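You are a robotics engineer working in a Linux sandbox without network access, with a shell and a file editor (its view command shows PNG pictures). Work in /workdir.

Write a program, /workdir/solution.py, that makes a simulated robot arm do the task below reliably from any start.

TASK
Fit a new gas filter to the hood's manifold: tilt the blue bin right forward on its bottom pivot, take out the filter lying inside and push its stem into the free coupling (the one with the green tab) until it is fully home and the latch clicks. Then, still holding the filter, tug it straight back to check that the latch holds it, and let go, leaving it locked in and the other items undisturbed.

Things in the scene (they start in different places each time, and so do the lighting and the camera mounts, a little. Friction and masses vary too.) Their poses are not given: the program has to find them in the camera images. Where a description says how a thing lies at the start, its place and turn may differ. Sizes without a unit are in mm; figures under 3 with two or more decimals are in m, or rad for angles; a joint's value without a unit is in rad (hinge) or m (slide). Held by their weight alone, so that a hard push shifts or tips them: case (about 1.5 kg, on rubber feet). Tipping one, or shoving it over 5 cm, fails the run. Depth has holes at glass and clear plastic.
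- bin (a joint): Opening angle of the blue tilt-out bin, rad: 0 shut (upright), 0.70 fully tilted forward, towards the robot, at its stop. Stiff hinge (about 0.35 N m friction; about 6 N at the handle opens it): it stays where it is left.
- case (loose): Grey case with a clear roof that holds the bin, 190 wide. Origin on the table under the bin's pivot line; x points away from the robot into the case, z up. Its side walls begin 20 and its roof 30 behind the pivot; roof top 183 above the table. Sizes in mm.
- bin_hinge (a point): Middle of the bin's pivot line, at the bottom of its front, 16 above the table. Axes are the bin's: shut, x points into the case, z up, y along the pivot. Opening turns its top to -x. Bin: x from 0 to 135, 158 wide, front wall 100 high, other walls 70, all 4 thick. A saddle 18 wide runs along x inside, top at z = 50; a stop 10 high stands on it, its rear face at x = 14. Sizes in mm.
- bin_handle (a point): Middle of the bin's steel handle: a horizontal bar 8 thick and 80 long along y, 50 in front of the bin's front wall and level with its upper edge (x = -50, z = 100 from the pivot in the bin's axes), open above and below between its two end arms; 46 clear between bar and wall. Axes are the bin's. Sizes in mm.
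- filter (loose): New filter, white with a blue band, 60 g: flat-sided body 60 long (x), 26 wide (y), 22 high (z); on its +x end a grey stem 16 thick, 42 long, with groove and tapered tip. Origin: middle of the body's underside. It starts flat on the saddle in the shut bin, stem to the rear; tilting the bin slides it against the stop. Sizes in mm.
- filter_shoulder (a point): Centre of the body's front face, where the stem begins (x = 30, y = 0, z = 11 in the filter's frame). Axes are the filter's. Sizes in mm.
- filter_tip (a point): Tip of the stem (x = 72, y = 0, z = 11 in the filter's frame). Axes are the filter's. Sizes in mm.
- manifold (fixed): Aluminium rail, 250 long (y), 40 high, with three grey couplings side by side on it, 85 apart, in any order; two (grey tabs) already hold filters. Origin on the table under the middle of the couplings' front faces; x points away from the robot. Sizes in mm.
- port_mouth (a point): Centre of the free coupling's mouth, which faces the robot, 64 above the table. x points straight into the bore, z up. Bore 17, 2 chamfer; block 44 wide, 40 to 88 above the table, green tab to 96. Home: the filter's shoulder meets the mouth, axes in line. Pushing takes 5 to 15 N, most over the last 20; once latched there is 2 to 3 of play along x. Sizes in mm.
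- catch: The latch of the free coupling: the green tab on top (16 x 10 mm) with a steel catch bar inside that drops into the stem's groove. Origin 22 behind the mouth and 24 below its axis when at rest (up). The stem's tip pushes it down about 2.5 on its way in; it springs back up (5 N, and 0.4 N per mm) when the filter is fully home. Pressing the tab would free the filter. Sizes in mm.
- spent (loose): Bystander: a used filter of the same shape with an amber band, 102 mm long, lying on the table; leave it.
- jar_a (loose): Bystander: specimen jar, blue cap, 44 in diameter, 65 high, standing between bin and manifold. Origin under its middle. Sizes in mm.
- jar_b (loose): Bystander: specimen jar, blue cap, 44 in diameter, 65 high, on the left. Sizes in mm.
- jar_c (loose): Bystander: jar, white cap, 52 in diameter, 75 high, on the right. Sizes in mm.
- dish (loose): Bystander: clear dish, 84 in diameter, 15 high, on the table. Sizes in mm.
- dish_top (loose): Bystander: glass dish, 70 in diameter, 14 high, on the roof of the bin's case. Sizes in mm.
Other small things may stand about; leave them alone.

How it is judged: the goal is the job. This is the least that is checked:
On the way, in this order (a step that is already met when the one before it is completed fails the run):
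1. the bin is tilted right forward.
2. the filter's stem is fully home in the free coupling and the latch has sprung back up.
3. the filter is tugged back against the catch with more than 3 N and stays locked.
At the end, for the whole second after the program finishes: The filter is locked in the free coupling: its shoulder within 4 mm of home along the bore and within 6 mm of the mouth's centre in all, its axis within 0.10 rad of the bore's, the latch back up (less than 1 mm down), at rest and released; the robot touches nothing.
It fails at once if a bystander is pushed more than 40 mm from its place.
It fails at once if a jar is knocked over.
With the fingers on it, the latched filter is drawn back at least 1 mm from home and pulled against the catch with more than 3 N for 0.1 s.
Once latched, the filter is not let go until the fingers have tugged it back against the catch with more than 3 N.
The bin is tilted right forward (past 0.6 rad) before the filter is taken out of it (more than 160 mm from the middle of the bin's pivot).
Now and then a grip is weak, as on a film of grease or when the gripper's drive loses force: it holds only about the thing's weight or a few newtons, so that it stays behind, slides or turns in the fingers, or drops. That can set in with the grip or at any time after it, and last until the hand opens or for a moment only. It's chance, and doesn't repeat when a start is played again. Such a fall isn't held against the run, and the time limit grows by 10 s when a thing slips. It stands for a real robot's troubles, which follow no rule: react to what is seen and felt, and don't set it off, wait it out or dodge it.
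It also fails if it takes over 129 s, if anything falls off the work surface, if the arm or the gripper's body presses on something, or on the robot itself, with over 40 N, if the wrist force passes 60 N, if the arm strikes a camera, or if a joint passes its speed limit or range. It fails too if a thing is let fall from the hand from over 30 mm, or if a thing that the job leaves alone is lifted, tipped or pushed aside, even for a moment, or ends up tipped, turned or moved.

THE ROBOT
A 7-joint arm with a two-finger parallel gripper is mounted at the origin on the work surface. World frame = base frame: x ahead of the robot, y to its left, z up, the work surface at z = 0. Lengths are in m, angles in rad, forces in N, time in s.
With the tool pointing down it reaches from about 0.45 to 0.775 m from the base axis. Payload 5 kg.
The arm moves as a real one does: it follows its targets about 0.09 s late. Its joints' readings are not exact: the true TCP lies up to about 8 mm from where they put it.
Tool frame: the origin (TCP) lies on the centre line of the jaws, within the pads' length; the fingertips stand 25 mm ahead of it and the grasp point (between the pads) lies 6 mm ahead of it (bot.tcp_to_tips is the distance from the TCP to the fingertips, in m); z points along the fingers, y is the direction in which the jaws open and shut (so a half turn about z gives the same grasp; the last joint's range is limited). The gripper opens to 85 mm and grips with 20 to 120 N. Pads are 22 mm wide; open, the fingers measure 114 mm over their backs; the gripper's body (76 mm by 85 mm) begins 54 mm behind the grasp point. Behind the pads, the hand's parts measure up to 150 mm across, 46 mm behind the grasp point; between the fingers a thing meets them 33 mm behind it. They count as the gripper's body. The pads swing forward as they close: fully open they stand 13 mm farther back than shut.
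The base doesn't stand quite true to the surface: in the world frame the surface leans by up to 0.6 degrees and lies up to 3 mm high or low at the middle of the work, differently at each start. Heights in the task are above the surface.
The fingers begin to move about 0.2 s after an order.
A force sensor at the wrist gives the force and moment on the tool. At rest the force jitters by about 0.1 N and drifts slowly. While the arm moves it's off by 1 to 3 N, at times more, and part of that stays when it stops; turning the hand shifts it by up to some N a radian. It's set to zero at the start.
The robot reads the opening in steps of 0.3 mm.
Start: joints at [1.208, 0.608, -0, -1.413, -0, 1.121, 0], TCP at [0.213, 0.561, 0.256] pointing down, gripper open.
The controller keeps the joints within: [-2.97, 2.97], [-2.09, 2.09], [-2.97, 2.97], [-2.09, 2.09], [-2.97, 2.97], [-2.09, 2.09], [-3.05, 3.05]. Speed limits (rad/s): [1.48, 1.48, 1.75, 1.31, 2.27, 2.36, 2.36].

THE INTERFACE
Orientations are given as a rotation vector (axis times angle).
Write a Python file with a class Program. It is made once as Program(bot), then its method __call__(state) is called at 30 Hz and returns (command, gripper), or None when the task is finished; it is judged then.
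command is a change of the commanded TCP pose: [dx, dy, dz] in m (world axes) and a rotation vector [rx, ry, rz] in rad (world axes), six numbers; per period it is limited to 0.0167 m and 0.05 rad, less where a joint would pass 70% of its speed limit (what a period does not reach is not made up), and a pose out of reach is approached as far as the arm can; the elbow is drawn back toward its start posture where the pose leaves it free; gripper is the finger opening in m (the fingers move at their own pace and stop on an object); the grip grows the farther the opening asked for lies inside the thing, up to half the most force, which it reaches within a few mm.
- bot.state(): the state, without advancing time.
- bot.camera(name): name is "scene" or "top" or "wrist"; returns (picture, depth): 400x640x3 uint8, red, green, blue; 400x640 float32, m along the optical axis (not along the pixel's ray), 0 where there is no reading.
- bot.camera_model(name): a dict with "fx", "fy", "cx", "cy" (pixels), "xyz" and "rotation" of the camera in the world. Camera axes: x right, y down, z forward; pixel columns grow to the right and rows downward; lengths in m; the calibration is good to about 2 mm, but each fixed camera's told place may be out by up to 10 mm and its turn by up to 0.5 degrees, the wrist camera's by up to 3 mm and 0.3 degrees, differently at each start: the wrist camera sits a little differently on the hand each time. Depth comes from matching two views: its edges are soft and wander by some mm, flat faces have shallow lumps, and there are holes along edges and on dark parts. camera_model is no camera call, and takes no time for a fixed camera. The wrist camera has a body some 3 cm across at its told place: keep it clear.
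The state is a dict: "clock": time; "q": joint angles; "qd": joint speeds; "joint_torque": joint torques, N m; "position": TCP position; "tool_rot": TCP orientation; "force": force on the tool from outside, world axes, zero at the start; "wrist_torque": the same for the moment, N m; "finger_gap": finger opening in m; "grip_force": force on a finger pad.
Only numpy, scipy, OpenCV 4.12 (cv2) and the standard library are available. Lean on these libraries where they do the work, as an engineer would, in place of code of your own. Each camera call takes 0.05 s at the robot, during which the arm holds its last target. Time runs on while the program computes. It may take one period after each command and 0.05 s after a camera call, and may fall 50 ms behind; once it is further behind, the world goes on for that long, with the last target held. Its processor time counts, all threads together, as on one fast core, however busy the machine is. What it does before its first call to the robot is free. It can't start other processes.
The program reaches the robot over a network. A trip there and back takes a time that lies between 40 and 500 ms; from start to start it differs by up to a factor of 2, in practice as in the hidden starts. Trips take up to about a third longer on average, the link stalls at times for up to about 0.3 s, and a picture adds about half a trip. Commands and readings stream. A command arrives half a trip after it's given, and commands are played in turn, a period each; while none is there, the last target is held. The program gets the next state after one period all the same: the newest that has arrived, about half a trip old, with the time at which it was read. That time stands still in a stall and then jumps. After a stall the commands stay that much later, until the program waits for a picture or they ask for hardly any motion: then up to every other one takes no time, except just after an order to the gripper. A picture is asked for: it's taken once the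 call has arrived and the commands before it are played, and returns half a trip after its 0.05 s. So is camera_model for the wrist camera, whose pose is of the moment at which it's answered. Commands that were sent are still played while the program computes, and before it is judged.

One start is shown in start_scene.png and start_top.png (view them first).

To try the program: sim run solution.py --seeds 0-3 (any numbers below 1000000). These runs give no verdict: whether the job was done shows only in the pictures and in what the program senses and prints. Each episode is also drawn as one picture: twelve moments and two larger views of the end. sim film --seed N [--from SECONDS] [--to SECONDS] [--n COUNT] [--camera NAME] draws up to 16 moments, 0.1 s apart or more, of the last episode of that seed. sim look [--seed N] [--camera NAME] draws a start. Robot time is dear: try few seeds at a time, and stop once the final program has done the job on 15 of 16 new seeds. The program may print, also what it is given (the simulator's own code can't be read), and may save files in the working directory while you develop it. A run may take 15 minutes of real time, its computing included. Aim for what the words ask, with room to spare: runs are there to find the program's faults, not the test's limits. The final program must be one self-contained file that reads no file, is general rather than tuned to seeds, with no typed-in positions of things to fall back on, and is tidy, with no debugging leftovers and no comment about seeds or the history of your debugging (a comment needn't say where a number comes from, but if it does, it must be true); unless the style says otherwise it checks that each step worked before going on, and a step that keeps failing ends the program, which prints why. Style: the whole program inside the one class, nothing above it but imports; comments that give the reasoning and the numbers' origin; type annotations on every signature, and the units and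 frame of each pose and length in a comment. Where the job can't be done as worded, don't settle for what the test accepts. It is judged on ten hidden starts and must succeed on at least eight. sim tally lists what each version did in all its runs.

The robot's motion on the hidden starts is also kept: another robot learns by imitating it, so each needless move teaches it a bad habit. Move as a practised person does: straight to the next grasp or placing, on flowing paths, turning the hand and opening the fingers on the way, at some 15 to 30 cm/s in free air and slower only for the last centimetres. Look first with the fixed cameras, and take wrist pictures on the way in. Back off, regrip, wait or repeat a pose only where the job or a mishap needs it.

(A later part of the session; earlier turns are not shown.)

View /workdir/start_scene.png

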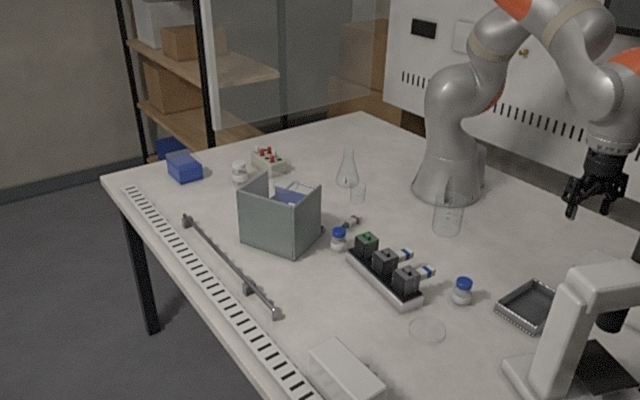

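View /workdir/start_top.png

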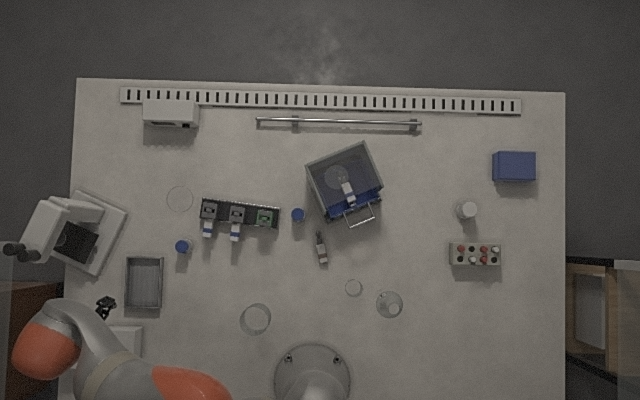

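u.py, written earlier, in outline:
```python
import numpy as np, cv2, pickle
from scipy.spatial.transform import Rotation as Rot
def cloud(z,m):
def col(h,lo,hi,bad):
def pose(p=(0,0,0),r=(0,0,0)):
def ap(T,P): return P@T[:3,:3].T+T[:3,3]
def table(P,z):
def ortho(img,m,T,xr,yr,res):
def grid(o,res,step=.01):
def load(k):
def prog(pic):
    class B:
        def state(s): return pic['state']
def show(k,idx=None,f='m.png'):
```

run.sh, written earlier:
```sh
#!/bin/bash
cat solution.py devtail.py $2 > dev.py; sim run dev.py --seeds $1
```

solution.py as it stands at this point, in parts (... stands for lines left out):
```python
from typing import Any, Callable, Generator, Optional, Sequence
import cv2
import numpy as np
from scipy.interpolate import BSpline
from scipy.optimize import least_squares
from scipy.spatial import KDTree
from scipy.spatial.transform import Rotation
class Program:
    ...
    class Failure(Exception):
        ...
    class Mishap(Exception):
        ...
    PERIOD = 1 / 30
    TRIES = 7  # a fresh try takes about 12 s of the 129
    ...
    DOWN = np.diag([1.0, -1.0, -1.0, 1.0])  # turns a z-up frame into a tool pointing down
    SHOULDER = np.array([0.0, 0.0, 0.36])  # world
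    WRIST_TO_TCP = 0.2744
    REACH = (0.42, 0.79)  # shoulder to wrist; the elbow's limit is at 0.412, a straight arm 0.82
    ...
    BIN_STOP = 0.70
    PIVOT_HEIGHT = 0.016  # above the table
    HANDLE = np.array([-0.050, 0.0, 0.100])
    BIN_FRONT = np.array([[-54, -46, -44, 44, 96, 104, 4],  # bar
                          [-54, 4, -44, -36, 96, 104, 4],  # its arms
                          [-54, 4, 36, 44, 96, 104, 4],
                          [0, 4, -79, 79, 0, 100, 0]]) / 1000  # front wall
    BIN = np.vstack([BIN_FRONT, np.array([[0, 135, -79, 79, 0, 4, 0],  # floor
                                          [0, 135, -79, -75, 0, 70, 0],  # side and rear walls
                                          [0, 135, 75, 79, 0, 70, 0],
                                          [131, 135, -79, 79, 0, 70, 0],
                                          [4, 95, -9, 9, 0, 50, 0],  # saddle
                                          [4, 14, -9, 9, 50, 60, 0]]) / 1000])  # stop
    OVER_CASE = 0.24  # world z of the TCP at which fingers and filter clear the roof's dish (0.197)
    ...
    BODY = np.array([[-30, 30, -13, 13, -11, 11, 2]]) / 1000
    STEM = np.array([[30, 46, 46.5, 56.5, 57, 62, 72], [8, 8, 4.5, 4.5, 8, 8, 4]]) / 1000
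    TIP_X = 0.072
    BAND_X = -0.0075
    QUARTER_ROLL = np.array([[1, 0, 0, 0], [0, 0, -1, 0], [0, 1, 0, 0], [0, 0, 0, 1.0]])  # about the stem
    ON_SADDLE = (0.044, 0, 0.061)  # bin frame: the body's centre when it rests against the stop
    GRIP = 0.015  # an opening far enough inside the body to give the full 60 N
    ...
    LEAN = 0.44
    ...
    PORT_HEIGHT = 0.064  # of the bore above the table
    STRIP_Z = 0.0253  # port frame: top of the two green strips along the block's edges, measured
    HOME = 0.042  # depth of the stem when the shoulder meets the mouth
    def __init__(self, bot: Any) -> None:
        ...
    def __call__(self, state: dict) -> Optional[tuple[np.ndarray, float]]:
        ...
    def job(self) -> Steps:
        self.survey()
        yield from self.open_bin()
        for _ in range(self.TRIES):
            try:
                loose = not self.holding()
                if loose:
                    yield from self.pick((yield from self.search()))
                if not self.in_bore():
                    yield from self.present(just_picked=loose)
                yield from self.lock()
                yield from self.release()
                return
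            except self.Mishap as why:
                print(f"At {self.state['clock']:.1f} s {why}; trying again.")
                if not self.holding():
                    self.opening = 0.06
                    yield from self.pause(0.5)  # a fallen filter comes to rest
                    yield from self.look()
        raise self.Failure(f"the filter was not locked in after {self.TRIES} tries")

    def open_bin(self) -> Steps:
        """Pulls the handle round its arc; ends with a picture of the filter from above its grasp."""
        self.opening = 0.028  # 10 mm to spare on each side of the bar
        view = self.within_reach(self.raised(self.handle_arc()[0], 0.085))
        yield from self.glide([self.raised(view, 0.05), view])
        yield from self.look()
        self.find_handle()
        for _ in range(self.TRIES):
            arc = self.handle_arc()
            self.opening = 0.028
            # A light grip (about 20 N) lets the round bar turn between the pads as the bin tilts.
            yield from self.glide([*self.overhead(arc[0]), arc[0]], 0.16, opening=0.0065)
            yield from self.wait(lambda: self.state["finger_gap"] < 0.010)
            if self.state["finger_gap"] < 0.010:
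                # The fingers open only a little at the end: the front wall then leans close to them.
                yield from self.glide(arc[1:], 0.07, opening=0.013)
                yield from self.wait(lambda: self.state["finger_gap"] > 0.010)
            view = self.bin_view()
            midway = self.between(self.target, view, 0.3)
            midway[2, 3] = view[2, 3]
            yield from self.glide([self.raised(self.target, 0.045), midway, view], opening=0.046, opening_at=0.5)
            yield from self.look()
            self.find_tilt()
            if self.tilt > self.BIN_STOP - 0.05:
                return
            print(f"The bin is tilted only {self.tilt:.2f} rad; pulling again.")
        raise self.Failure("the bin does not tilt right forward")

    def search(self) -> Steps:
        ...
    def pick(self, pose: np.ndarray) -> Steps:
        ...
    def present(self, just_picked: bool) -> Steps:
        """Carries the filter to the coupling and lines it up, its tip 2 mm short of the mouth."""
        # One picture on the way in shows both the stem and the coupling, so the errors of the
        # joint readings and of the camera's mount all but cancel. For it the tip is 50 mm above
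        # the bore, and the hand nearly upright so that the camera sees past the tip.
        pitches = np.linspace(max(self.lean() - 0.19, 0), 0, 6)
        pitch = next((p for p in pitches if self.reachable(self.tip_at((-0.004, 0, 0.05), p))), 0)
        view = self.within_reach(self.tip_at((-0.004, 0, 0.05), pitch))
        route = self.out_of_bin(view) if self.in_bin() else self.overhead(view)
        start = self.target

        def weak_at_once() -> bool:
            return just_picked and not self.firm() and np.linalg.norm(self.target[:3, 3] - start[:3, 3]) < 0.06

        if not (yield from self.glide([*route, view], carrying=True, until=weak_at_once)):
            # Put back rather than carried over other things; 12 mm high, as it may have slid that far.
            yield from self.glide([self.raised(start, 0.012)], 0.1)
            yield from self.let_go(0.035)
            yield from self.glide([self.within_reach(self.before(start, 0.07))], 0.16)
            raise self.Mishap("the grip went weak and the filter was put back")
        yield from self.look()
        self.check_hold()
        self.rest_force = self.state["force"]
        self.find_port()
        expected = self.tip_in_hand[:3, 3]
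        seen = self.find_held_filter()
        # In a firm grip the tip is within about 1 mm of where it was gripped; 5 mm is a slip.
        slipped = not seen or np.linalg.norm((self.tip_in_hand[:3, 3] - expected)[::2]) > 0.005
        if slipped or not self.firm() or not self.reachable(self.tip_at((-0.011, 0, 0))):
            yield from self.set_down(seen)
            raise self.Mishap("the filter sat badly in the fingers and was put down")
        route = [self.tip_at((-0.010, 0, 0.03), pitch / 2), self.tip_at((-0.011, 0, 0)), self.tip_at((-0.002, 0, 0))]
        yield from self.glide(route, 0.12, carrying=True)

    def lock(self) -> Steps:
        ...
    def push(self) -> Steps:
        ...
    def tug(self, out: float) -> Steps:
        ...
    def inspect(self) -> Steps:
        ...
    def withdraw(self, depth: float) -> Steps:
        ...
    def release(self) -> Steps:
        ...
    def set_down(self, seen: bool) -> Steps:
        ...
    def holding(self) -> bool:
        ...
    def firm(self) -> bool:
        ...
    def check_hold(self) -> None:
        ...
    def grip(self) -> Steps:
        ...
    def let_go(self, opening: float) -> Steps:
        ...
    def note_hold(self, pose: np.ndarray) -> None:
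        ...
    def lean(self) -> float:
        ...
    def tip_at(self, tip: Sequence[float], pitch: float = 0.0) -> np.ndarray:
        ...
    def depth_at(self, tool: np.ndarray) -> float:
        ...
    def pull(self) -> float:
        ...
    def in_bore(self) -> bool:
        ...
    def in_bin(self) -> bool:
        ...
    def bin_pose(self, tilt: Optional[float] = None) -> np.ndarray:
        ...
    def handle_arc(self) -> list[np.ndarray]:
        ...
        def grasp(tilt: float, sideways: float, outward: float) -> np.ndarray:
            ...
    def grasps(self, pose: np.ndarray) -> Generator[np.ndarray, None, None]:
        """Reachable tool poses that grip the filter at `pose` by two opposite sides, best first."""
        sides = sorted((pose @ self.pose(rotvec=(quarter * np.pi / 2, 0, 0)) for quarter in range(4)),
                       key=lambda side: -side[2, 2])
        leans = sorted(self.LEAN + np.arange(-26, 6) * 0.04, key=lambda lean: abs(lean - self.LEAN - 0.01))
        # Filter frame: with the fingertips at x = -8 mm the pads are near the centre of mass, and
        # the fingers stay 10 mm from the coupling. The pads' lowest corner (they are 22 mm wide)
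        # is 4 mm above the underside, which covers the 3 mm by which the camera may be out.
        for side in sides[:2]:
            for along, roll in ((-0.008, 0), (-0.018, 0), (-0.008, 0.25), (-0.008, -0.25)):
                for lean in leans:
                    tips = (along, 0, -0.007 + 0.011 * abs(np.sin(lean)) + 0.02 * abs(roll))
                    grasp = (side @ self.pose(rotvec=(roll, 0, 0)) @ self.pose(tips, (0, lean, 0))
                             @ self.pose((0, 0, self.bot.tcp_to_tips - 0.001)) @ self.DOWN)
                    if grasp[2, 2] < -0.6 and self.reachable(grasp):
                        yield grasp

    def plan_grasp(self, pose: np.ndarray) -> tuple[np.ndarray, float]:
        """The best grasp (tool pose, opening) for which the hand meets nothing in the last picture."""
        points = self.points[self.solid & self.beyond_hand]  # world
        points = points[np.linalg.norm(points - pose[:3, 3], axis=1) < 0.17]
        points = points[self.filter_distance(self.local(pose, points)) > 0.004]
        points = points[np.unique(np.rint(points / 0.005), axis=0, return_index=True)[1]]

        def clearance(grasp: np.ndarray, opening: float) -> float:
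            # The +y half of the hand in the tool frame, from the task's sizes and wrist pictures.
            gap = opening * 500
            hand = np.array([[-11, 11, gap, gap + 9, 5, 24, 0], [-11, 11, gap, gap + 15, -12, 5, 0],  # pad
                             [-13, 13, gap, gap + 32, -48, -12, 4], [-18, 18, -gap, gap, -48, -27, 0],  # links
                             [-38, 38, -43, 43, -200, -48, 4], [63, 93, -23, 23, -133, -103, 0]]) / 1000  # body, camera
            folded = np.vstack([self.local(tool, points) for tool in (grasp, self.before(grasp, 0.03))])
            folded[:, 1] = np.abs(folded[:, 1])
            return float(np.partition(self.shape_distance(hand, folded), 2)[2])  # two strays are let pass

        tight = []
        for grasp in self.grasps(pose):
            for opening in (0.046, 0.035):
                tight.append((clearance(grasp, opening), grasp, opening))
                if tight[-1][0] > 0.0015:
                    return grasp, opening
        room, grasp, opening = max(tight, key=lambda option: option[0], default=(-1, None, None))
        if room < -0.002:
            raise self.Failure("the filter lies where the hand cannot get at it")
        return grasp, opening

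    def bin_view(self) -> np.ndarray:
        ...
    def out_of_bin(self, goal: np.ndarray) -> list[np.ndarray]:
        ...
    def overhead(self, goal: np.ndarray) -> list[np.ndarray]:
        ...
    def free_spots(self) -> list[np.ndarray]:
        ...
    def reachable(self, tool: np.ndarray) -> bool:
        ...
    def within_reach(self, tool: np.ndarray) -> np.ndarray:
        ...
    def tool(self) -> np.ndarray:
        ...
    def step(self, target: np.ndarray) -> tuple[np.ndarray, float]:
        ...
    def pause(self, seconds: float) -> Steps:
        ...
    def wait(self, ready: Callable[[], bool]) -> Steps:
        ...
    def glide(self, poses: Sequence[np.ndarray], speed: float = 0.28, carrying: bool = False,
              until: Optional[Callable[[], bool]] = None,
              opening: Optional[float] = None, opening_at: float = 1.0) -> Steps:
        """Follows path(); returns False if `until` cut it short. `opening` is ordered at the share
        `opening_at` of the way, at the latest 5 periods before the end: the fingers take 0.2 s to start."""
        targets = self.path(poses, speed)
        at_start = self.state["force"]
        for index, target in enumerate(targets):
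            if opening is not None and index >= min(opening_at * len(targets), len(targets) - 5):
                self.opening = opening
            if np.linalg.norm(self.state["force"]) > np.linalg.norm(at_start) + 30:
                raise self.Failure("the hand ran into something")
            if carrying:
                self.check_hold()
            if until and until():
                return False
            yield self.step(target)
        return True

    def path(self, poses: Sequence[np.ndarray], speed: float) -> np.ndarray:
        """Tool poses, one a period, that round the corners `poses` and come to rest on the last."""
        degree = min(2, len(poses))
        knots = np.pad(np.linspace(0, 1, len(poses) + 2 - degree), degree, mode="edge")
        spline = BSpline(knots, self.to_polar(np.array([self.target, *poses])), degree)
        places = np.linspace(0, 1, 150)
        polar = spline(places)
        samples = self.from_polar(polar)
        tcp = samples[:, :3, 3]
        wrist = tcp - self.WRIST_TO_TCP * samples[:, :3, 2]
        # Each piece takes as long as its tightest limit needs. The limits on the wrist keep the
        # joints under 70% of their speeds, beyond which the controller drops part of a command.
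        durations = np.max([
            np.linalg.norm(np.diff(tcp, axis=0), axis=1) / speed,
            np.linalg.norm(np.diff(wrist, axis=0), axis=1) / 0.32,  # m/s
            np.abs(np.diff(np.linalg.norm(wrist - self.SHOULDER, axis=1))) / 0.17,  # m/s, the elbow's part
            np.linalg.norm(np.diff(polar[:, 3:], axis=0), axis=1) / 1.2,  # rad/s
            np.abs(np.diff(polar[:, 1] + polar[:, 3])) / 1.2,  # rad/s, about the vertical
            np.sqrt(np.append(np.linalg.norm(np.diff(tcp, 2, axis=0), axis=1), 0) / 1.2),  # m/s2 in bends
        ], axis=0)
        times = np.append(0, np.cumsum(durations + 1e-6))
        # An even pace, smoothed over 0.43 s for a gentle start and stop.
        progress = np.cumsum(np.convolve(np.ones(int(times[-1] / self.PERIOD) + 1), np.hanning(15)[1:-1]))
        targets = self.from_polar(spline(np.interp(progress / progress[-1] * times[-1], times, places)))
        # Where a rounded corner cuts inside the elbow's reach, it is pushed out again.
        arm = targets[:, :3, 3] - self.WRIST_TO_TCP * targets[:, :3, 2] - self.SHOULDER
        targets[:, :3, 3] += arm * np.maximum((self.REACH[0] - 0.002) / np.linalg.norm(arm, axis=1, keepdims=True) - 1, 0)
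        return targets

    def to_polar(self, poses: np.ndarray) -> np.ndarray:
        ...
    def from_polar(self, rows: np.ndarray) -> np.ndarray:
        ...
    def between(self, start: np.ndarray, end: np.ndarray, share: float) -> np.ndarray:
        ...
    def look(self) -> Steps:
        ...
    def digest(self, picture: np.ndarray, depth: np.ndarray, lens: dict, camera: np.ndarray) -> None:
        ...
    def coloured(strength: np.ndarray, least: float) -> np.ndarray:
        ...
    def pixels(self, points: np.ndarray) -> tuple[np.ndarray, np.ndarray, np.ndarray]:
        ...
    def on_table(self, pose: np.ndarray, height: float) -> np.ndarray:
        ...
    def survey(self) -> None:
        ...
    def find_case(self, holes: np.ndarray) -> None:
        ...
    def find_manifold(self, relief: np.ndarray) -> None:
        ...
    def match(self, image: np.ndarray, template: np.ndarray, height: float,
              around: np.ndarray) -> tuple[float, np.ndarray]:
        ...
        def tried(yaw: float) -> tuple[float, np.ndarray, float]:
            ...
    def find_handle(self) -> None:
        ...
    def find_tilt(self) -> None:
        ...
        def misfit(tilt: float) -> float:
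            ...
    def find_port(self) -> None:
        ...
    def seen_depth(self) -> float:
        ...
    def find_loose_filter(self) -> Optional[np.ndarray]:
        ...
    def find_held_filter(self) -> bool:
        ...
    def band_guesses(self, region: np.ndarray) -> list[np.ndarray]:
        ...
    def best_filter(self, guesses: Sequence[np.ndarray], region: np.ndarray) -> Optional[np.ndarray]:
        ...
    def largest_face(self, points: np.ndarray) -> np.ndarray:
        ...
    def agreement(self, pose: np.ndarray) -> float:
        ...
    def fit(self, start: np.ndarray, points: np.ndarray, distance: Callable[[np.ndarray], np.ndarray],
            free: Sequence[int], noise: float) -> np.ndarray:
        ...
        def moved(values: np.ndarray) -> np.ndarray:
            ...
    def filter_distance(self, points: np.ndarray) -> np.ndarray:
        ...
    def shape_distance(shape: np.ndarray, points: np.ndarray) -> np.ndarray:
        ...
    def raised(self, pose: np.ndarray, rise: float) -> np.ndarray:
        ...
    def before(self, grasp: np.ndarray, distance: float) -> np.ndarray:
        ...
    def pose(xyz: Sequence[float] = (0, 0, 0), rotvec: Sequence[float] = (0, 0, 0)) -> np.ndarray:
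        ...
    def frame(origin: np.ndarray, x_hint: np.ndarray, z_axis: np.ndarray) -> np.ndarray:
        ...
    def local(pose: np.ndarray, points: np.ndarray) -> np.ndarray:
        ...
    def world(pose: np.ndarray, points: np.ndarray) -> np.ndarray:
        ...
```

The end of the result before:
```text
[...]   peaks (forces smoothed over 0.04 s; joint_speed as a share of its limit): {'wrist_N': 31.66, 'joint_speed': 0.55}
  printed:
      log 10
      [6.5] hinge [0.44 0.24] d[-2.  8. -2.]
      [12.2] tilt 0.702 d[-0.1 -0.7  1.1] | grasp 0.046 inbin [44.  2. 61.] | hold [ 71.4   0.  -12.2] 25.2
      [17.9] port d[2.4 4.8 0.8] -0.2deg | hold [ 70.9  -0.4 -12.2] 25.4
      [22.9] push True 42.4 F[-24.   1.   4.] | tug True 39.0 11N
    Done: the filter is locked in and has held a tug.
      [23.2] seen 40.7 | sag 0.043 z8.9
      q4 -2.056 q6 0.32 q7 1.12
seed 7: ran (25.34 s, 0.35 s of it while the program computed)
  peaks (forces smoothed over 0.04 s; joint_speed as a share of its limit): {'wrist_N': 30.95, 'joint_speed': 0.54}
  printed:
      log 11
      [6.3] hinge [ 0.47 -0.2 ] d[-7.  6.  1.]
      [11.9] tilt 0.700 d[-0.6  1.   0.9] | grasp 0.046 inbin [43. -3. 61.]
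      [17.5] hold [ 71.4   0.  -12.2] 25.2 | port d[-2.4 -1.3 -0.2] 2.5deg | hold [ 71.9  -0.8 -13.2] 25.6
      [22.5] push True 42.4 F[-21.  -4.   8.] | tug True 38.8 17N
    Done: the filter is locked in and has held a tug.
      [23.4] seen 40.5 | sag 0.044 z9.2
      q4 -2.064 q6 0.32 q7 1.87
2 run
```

```bash
cd /workdir; python3 -c "
from u import *
trace(9,11.5,18,'hinge',3); show(9,[2,3])
L,P=load(9)
for l in L[-110::6]: print(round(l[0]['clock'],1),l[0]['q'].round(2),Rot.from_matrix((inv(l[5])@l[1]@np.diag([1,-1,-1,1]))[:3,:3]).as_euler('ZYX').round(2))
p=prog(P[3]); T=p.find_loose_filter(); print(inv(p.bin_pose())@T)
"; sim film --seed 4 --from 12 --to 18 --n 12 --camera wrist
```

View /workdir/m.png

```text
11.56 cmd [-16.5   1.   91.4] is [-16.7    0.97  98.71] F [-0.3  1.6 -1.7] M [0.04 0.27 0.  ] op 15.0 gap 45.9 g 0
11.65 cmd [-16.5   1.   91.4] is [-16.69   0.97  93.26] F [ 0.6  1.9 -1.4] M [0.06 0.27 0.01] op 15.0 gap 45.9 g 0
11.75 cmd [-16.5   1.   91.4] is [-16.61   1.    91.58] F [ 0.6  1.6 -0.5] M [0.05 0.26 0.  ] op 15.0 gap 43.5 g 0
11.86 cmd [-16.5   1.   91.4] is [-16.55   1.04  91.42] F [ 0.5  1.6 -0.1] M [0.05 0.26 0.  ] op 15.0 gap 27.8 g 0
11.96 cmd [-16.8   1.   91.7] is [-16.56   1.06  91.54] F [-3.3  0.7  7.7] M [-0.15  0.62 -0.08] op 15.0 gap 24.8 g 59
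12.07 cmd [-20.1   1.1  95.7] is [-16.55   1.06  91.54] F [-2.1  0.8  4.9] M [-0.12  0.48 -0.09] op 15.0 gap 24.8 g 59
12.15 cmd [-29.4   1.2 108.4] is [-16.54   1.06  91.49] F [0.1 1.4 0.2] M [ 0.02  0.29 -0.01] op 15.0 gap 25.5 g 20
12.27 cmd [-29.1   1.2 108.3] is [-16.54   1.05  91.43] F [0.3 1.8 0.2] M [ 0.07  0.28 -0.  ] op 15.0 gap 25.8 g 3
12.37 cmd [-26.8   1.2 107.4] is [-16.55   1.06  91.45] F [ 0.9  1.8 -0.2] M [ 0.08  0.22 -0.  ] op 15.0 gap 25.8 g 3
12.44 cmd [-22.2   1.1 105.6] is [-17.07   1.03  91.99] F [ 0.7  1.7 -1.3] M [0.07 0.21 0.  ] op 15.0 gap 25.8 g 3
12.55 cmd [-18.2   1.  104. ] is [-21.35   1.    97.16] F [ 1.8  1.2 -2.5] M [ 0.02  0.21 -0.01] op 15.0 gap 25.8 g 2
12.63 cmd [-16.8   1.  103.5] is [-27.27   1.2  105.46] F [-1.2  1.9  2.9] M [ 0.05  0.29 -0.01] op 15.0 gap 25.8 g 2
12.73 cmd [-16.7   1.  103.4] is [-28.68   1.29 108.15] F [-0.4  1.4  0.3] M [0.05 0.27 0.  ] op 35.0 gap 15.4 g 0
12.84 cmd [-16.7   1.  103.4] is [-26.64   1.29 107.35] F [-5.6  2.8  9.8] M [0.48 0.74 0.14] op 35.0 gap 15.1 g 6
12.97 cmd [-16.7   1.  103.4] is [-20.29   2.06 106.26] F [-5.8  8.7 39.6] M [ 2.04 -0.97  0.54] op 35.0 gap 15.1 g 18
13.06 cmd [-16.7   1.  103.4] is [-16.43   2.53 105.8 ] F [-4.2 11.1 49.1] M [ 2.63 -1.99  0.65] op 35.0 gap 15.1 g 23
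13.16 cmd [-16.7   1.  103.4] is [-14.83   2.72 105.64] F [-2.8 11.6 51. ] M [ 2.76 -2.33  0.67] op 35.0 gap 15.1 g 23
13.26 cmd [-16.7   1.  103.4] is [-14.58   2.75 105.63] F [-3.  11.8 51.4] M [ 2.73 -2.35  0.67] op 35.0 gap 15.1 g 23
13.36 cmd [-16.7   1.  103.4] is [-14.59   2.67 105.54] F [ 4.2  9.4 33.7] M [ 2.09 -2.77  0.42] op 35.0 gap 18.8 g 14
13.46 cmd [-16.7   1.  103.4] is [-16.17   1.36 103.99] F [-0.3  1.3 -0.6] M [0.04 0.3  0.  ] op 35.0 gap 33.2 g 0
13.56 cmd [-16.7   1.  104.1] is [-16.67   1.02 103.46] F [ 0.1  1.6 -0.3] M [0.08 0.26 0.01] op 35.0 gap 34.8 g 0
13.67 cmd [-16.7   0.9 108.8] is [-16.69   0.98 103.42] F [ 0.1  1.6 -0.1] M [ 0.06  0.26 -0.01] op 35.0 gap 34.8 g 0
13.75 cmd [-16.9   0.9 119.9] is [-16.68   0.98 103.42] F [ 0.2  1.5 -0.3] M [ 0.06  0.25 -0.01] op 35.0 gap 34.8 g 0
13.84 cmd [-17.1   0.8 135. ] is [-16.68   0.98 103.42] F [ 0.3  1.5 -0.2] M [ 0.06  0.26 -0.  ] op 35.0 gap 34.8 g 0
13.96 cmd [-17.2   0.7 149.3] is [-16.7    0.97 103.48] F [ 0.1  1.6 -0.4] M [0.05 0.26 0.  ] op 35.0 gap 34.8 g 0
14.06 cmd [-17.4   0.7 158.3] is [-16.77   0.94 104.89] F [ 0.1  1.8 -1.1] M [ 0.04  0.28 -0.  ] op 35.0 gap 34.8 g 0
14.16 cmd [-17.4   0.6 161.2] is [-16.89   0.85 110.78] F [ 0.6  2.2 -1.8] M [ 0.06  0.27 -0.  ] op 35.0 gap 34.8 g 0
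14.24 cmd [-17.4   0.6 161.4] is [-17.01   0.85 120.2 ] F [ 0.4  1.3 -1.4] M [ 0.06  0.27 -0.  ] op 60.0 gap 34.8 g 0
14.37 cmd [-17.4   0.6 161.4] is [-17.1    0.82 138.53] F [0.2 1.4 0.4] M [0.06 0.25 0.01] op 60.0 gap 34.8 g 0
14.46 cmd [-17.4   0.6 161.4] is [-17.13   0.74 150.54] F [-0.1  0.5  1.9] M [0.05 0.26 0.  ] op 60.0 gap 34.8 g 0
14.54 cmd [-17.4   0.6 161.4] is [-17.21   0.77 157.58] F [-0.2  1.   1.4] M [ 0.05  0.25 -0.  ] op 60.0 gap 34.8 g 0
14.67 cmd [-17.4   0.6 161.4] is [-17.31   0.7  161.15] F [0.2 1.9 0.2] M [0.05 0.26 0.01] op 60.0 gap 34.8 g 0
14.75 cmd [-17.4   0.6 161.4] is [-17.37   0.67 161.41] F [ 0.2  1.5 -0.3] M [0.05 0.27 0.  ] op 60.0 gap 34.8 g 0
15.69 cmd [-17.4   0.6 161.6] is [-17.4    0.65 161.42] F [ 0.   1.5 -0.1] M [0.05 0.26 0.  ] op 46.0 gap 60.0 g 0
15.78 cmd [-17.4   0.6 164.6] is [-17.4    0.65 161.42] F [ 0.2  1.4 -0.1] M [0.06 0.26 0.  ] op 46.0 gap 60.0 g 0
15.89 cmd [-17.3   0.6 173.6] is [-17.4    0.65 161.42] F [ 0.2  1.4 -0.1] M [0.05 0.26 0.  ] op 46.0 gap 60.0 g 0
15.98 cmd [-16.4   0.9 187.9] is [-17.4    0.65 161.42] F [ 0.2  1.4 -0.1] M [ 0.05  0.25 -0.  ] op 46.0 gap 60.0 g 0
16.08 cmd [-14.    1.7 203.5] is [-17.44   0.68 161.52] F [0.  1.3 0. ] M [ 0.05  0.26 -0.  ] op 46.0 gap 60.0 g 0
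16.17 cmd [ -9.9   3.  215.5] is [-17.43   0.64 161.89] F [-0.3  1.4 -0.8] M [ 0.05  0.28 -0.  ] op 46.0 gap 59.3 g 0
16.29 cmd [ -5.7   4.3 222. ] is [-17.44   0.63 165.81] F [-0.4  1.1 -1.3] M [ 0.05  0.28 -0.  ] op 46.0 gap 46.2 g 0
16.39 cmd [ -1.5   5.7 225.7] is [-17.46   0.73 173.17] F [-0.2  2.3 -1.6] M [0.06 0.29 0.01] op 46.0 gap 45.9 g 0
16.49 cmd [  2.3   6.9 227.4] is [-16.61   1.21 186.51] F [-1.2  1.6 -0.3] M [0.05 0.29 0.  ] op 46.0 gap 45.9 g 0
16.57 cmd [  5.5   7.9 228.1] is [-14.85   1.91 198.9 ] F [ 0.4 -0.1 -0. ] M [0.   0.27 0.01] op 46.0 gap 45.9 g 0
16.65 cmd [  8.5   8.9 228.2] is [-12.54   2.44 207.74] F [0.8 1.2 0.8] M [-0.08  0.23  0.01] op 46.0 gap 45.9 g 0
16.77 cmd [ 11.3   9.7 227.8] is [ -8.68   3.45 215.85] F [0.1 1.4 0.6] M [-0.17  0.2   0.01] op 46.0 gap 45.9 g 0
16.83 cmd [ 14.1  10.5 226.9] is [ -6.26   4.22 218.68] F [-1.8  1.3  1.4] M [-0.23  0.18  0.  ] op 46.0 gap 45.9 g 0
16.98 cmd [ 16.9  11.3 225.3] is [ -0.32   5.94 222.52] F [-0.1  0.1  0.8] M [-0.37  0.04 -0.01] op 46.0 gap 45.9 g 0
17.03 cmd [ 19.8  11.9 223.1] is [  1.45   6.5  223.13] F [1.8 0.8 0.8] M [-0.38  0.01 -0.01] op 46.0 gap 45.9 g 0
17.19 cmd [ 22.7  12.5 220. ] is [  6.38   8.18 223.85] F [0.3 0.6 0.7] M [-0.46 -0.12 -0.  ] op 46.0 gap 45.9 g 0
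17.27 cmd [ 25.8  13.1 215.8] is [  8.77   8.95 223.64] F [ 0.3 -0.1  0.3] M [-0.47 -0.16  0.  ] op 46.0 gap 45.9 g 0
17.37 cmd [ 29.1  13.5 210.2] is [ 11.36   9.73 222.96] F [0.1 0.2 0.9] M [-0.49 -0.23 -0.02] op 46.0 gap 45.9 g 0
17.49 cmd [ 32.8  13.9 202.3] is [ 14.88  10.68 221.24] F [0.8 0.4 0.3] M [-0.5  -0.32 -0.02] op 46.0 gap 45.9 g 0
17.57 cmd [ 37.   14.  190.5] is [ 17.01  11.22 219.7 ] F [-0.   0.6  0.9] M [-0.52 -0.34 -0.02] op 46.0 gap 45.9 g 0
17.68 cmd [ 41.3  13.7 175.3] is [ 20.19  11.9  216.67] F [1.4 0.5 0.8] M [-0.5  -0.44 -0.01] op 46.0 gap 45.9 g 0
13.3 [ 0.52  0.67 -0.2  -1.78  0.05  0.47  0.41] [ 0.02 -0.25  0.01]
13.5 [ 0.51  0.68 -0.19 -1.78  0.04  0.48  0.42] [ 0.02 -0.25  0.01]
13.7 [ 0.51  0.68 -0.19 -1.78  0.03  0.48  0.43] [ 0.02 -0.25  0.01]
13.9 [ 0.5   0.68 -0.18 -1.78  0.02  0.47  0.43] [ 0.02 -0.25  0.01]
14.1 [ 0.5   0.67 -0.18 -1.78  0.01  0.48  0.44] [ 0.02 -0.25  0.01]
14.3 [ 0.5   0.64 -0.18 -1.78  0.    0.52  0.44] [ 0.02 -0.25  0.01]
14.5 [ 0.5   0.59 -0.18 -1.77 -0.01  0.58  0.44] [ 0.02 -0.25  0.01]
14.7 [ 0.5   0.57 -0.17 -1.76 -0.02  0.59  0.45] [ 0.02 -0.25  0.01]
15.7 [ 0.48  0.57 -0.16 -1.76 -0.03  0.6   0.46] [ 0.02 -0.25  0.01]
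15.9 [ 0.48  0.57 -0.16 -1.76 -0.03  0.6   0.46] [ 0.03 -0.25  0.01]
16.1 [ 0.48  0.57 -0.15 -1.76 -0.03  0.6   0.46] [ 0.13 -0.24  0.1 ]
16.3 [ 0.48  0.56 -0.15 -1.76 -0.04  0.61  0.46] [ 0.31 -0.21  0.25]
16.5 [ 0.42  0.52 -0.1  -1.75 -0.01  0.65  0.37] [ 0.48 -0.19  0.38]
16.7 [ 0.27  0.49  0.02 -1.73  0.1   0.69  0.14] [ 0.61 -0.17  0.48]
16.9 [ 0.05  0.54  0.19 -1.64  0.25  0.81 -0.24] [ 0.72 -0.16  0.58]
17.1 [-0.06  0.62  0.27 -1.54  0.31  0.95 -0.44] [ 0.82 -0.14  0.66]
17.3 [-0.11  0.72  0.31 -1.42  0.33  1.11 -0.57] [ 0.93 -0.13  0.74]
17.5 [-0.12  0.82  0.34 -1.28  0.33  1.28 -0.66] [ 1.02 -0.11  0.82]
17.7 [-0.12  0.93  0.36 -1.13  0.31  1.44 -0.72] [ 1.1  -0.1   0.88]
[[ 0.8689  0.1654  0.4665  0.0377]
 [ 0.4742 -0.0082 -0.8804  0.0351]
 [-0.1417  0.9862 -0.0856  0.0074]
 [ 0.      0.      0.      1.    ]]
picture: /workdir/pics/part_1_4.png
```

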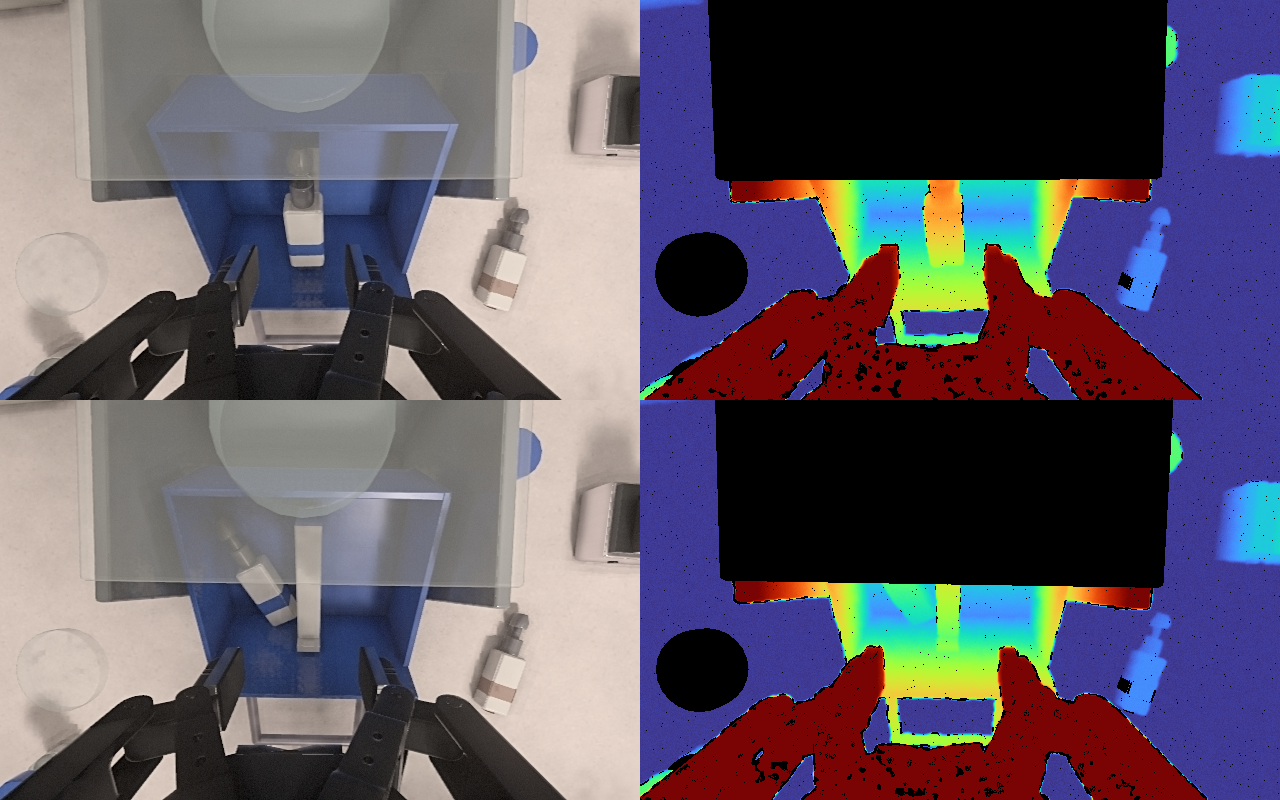

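```bash
cd /workdir; cat > ed.py <<'E'
class Ed:
    def __init__(s,f='solution.py'): s.f=f; s.s=open(f).read()
    def rep(s,a,b):
        assert s.s.count(a)==1,(s.s.count(a),a)
        s.s=s.s.replace(a,b)
    def between(s,a,b,new):
        i=s.s.index(a); j=s.s.index(b,i); s.s=s.s[:i]+new+s.s[j:]
    def save(s): open(s.f,'w').write(s.s)
E
python3 - <<'E'
from ed import Ed
e=Ed()
e.between("        start = self.target\n\n        def weak_at_once","        yield from self.look()\n        self.check_hold()\n        self.rest_force",'''        start = self.target

        def weak_at_lift_off() -> bool:
            return just_picked and not self.firm() and np.linalg.norm(self.target[:3, 3] - start[:3, 3]) < 0.012

        for _ in range(self.TRIES):
            if (yield from self.glide([*route, view], carrying=True, until=weak_at_lift_off, lift_off=True)):
                break
            # The filter has hardly left its seat. The fingers open before the hand goes back down:
            # if they have slid off it and closed, they would otherwise land on it.
            print(f"At {self.state['clock']:.1f} s the grip went weak; gripping again.")
            yield from self.let_go(0.036)
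            yield from self.glide([start], opening=self.GRIP)
            yield from self.grip()
        else:
            raise self.Failure("the grip keeps going weak")
''')
e.rep('''              until: Optional[Callable[[], bool]] = None,
''','''              until: Optional[Callable[[], bool]] = None, lift_off: bool = False,
''')
e.rep("targets = self.path(poses, speed)","targets = self.path(poses, speed, lift_off)")
e.rep('''            if carrying:
                self.check_hold()
            if until and until():
                return False
''','''            if until and until():
                return False
            if carrying:
                self.check_hold()
''')
e.rep("def path(self, poses: Sequence[np.ndarray], speed: float)","def path(self, poses: Sequence[np.ndarray], speed: float, lift_off: bool)")
e.rep('''        # Each piece takes as long''','''        lengths = np.linalg.norm(np.diff(tcp, axis=0), axis=1)
        # A thing is eased out of its seat (the saddle's stop is 10 mm high); full speed comes after 5 cm.
        speeds = np.minimum(speed, 0.04 + 5 * np.cumsum(lengths)) if lift_off else speed
        # Each piece takes as long''')
e.rep("            np.linalg.norm(np.diff(tcp, axis=0), axis=1) / speed,\n","            lengths / speeds,\n")
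e.rep("grasp[2, 2] < -0.6","grasp[2, 2] < -0.75")
e.rep('''        points = points[np.unique(np.rint(points / 0.005), axis=0, return_index=True)[1]]
''','''        points = points[np.unique(np.rint(points / 0.005), axis=0, return_index=True)[1]]
        # The clear roof and its dish give no depth: they are added as a slab, in the hinge frame.
        roof = np.mgrid[0.03:0.171:0.01, -0.095:0.096:0.01, 0.167:0.182:0.014].reshape(3, -1).T
        points = np.vstack([points, self.world(self.hinge, roof)])
''')
e.rep('''            folded = np.vstack([self.local(tool, points) for tool in (grasp, self.before(grasp, 0.03))])
            folded[:, 1] = np.abs(folded[:, 1])
''','''            folded = np.vstack([self.local(self.before(grasp, short), points) for short in (0, 0.03, 0.06, 0.1)])
            folded[:, 1] = np.abs(folded[:, 1])
            folded = folded[np.argsort(folded[:, 1])[:max(np.sum(folded[:, 1] < 0.06), 3)]]
''')
e.rep("            folded = folded[np.argsort(folded[:, 1])[:max(np.sum(folded[:, 1] < 0.06), 3)]]\n","")
e.save()
E
cat > t9.py <<'E'
from u import *
import time
for k,i in ((9,3),(9,2),(2,2),(7,4),(6,4)):
    L,P=load(k); p=prog(P[i]); 
    if k==9 or i==2: p.find_tilt()
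    T=p.find_loose_filter(); t=time.process_time()
    try: g,o=p.plan_grasp(T); print(k,i,p.tilt,o,Rot.from_matrix((inv(T)@g@p.DOWN)[:3,:3]).as_euler('ZYX'),time.process_time()-t)
    except Exception as e: print(e,p.tilt,time.process_time()-t)
E
OMP_NUM_THREADS=1 python3 t9.py
cat > f_drop.py <<'E'
Dev=Program
class Program(Dev):
    """test only: opens the fingers mid-carry once, to stand in for a drop"""
    def fault(s,r):
        s.n=getattr(s,'n',0)
        if not hasattr(s,'frac'): s.frac=np.random.default_rng(int(s.hinge[1,3]*1e5)%1000).uniform(.35,.95)
        y=s.local(s.hinge,s.target[:3,3])[1]/s.local(s.hinge,s.port[:3,3])[1]
        if s.n==0 and s.holding() and y>s.frac: s.n=1; print('DROP',round(s.frac,2),s.target[:3,3])
        if 0<s.n<5: s.n+=1; return r[0],.04
        return r
E
./run.sh 8-10 f_drop.py
```

```text
the filter lies where the hand cannot get at it 0.5299909183058205 0.16993191600000002
9 2 0.6989647745541641 0.046 [-0.    0.44 -0.  ] 0.029799189999999975
2 2 0.6800293240897608 0.046 [ 0.    0.48 -0.  ] 0.023099897999999897
7 4 0.7018123497600403 0.046 [-0.    0.44 -0.  ] 0.08376407200000013
6 4 0.703315384141654 0.046 [ 0.    0.44 -0.  ] 0.09697849800000014
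seed 8: stopped at 27.18 s: the force at the wrist passed 60 N (27.18 s, 0.38 s of it while the program computed)
  peaks (forces smoothed over 0.04 s; joint_speed as a share of its limit): {'wrist_N': 67.9, 'joint_speed': 0.7}
  printed:
      log 13
      [6.7] hinge [0.54 0.25] d[-7.  9. -6.]
    At 12.3 s the grip went weak; gripping again.
      [12.4] tilt 0.702 d[-0.3  1.5  0.4] | grasp 0.046 inbin [43.  1. 61.] | hold [ 71.4  -0.  -12.2] 25.2
    DROP 0.54 [ 0.5221 -0.0393  0.1893]
    At 17.0 s the filter left the fingers; trying again.
      [24.0] grasp 0.035 inbin [  13. -273.  -17.]
seed 9: ran (34.91 s, 0.46 s of it while the program computed)
  peaks (forces smoothed over 0.04 s; joint_speed as a share of its limit): {'wrist_N': 30.5, 'joint_speed': 0.53}
  printed:
      log 14
      [6.3] hinge [ 0.57 -0.09] d[-12.   3.  -3.]
      [12.0] tilt 0.700 d[ 0.1 -1.8  0.7] | grasp 0.046 inbin [44. -1. 61.]
    At 12.9 s the grip went weak; gripping again.
    DROP 0.53 [0.5313 0.087  0.1991]
    At 16.7 s the filter left the fingers; trying again.
      [17.0] hold [ 71.4   0.  -12.2] 25.2
      [22.7] grasp 0.035 inbin [-28. 108.  15.] | hold [ 71.4  -0.  -12.2] 25.2
      [28.4] port d[-4.6  0.  -3.2] -0.4deg | hold [ 73.4  -0.4 -13.7] 25.6
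    Done: the filter is locked in and has held a tug.
      [32.9] push True 41.9 F[-20.   1.   4.] | tug True 38.7 12N | seen 40.4 | sag 0.047 z9.4
      q4 -1.868 q6 0.44 q7 2.04
seed 10: stopped at 16.93 s: the arm or the gripper's body pressed on something with over 40 N (gripper body on taken_a_c23) (16.93 s, 0.44 s of it while the program computed)
  peaks (forces smoothed over 0.04 s; joint_speed as a share of its limit): {'wrist_N': 41.11, 'joint_speed': 0.55}
  printed:
      log 12
      [6.3] hinge [0.52 0.24] d[-7. -1. -5.]
      [12.0] tilt 0.702 d[ 0.3 -0.7  0.4] | grasp 0.046 inbin [44.  2. 61.] | hold [ 71.4  -0.  -12.2] 25.2
    DROP 0.38 [0.5485 0.0453 0.2075]
    At 13.5 s the filter left the fingers; trying again.
seed 8 drawn, picture: /workdir/pics/film_30_8.png
seed 9 drawn, picture: /workdir/pics/film_30_9.png
seed 10 drawn, picture: /workdir/pics/film_30_10.png
3 run
```

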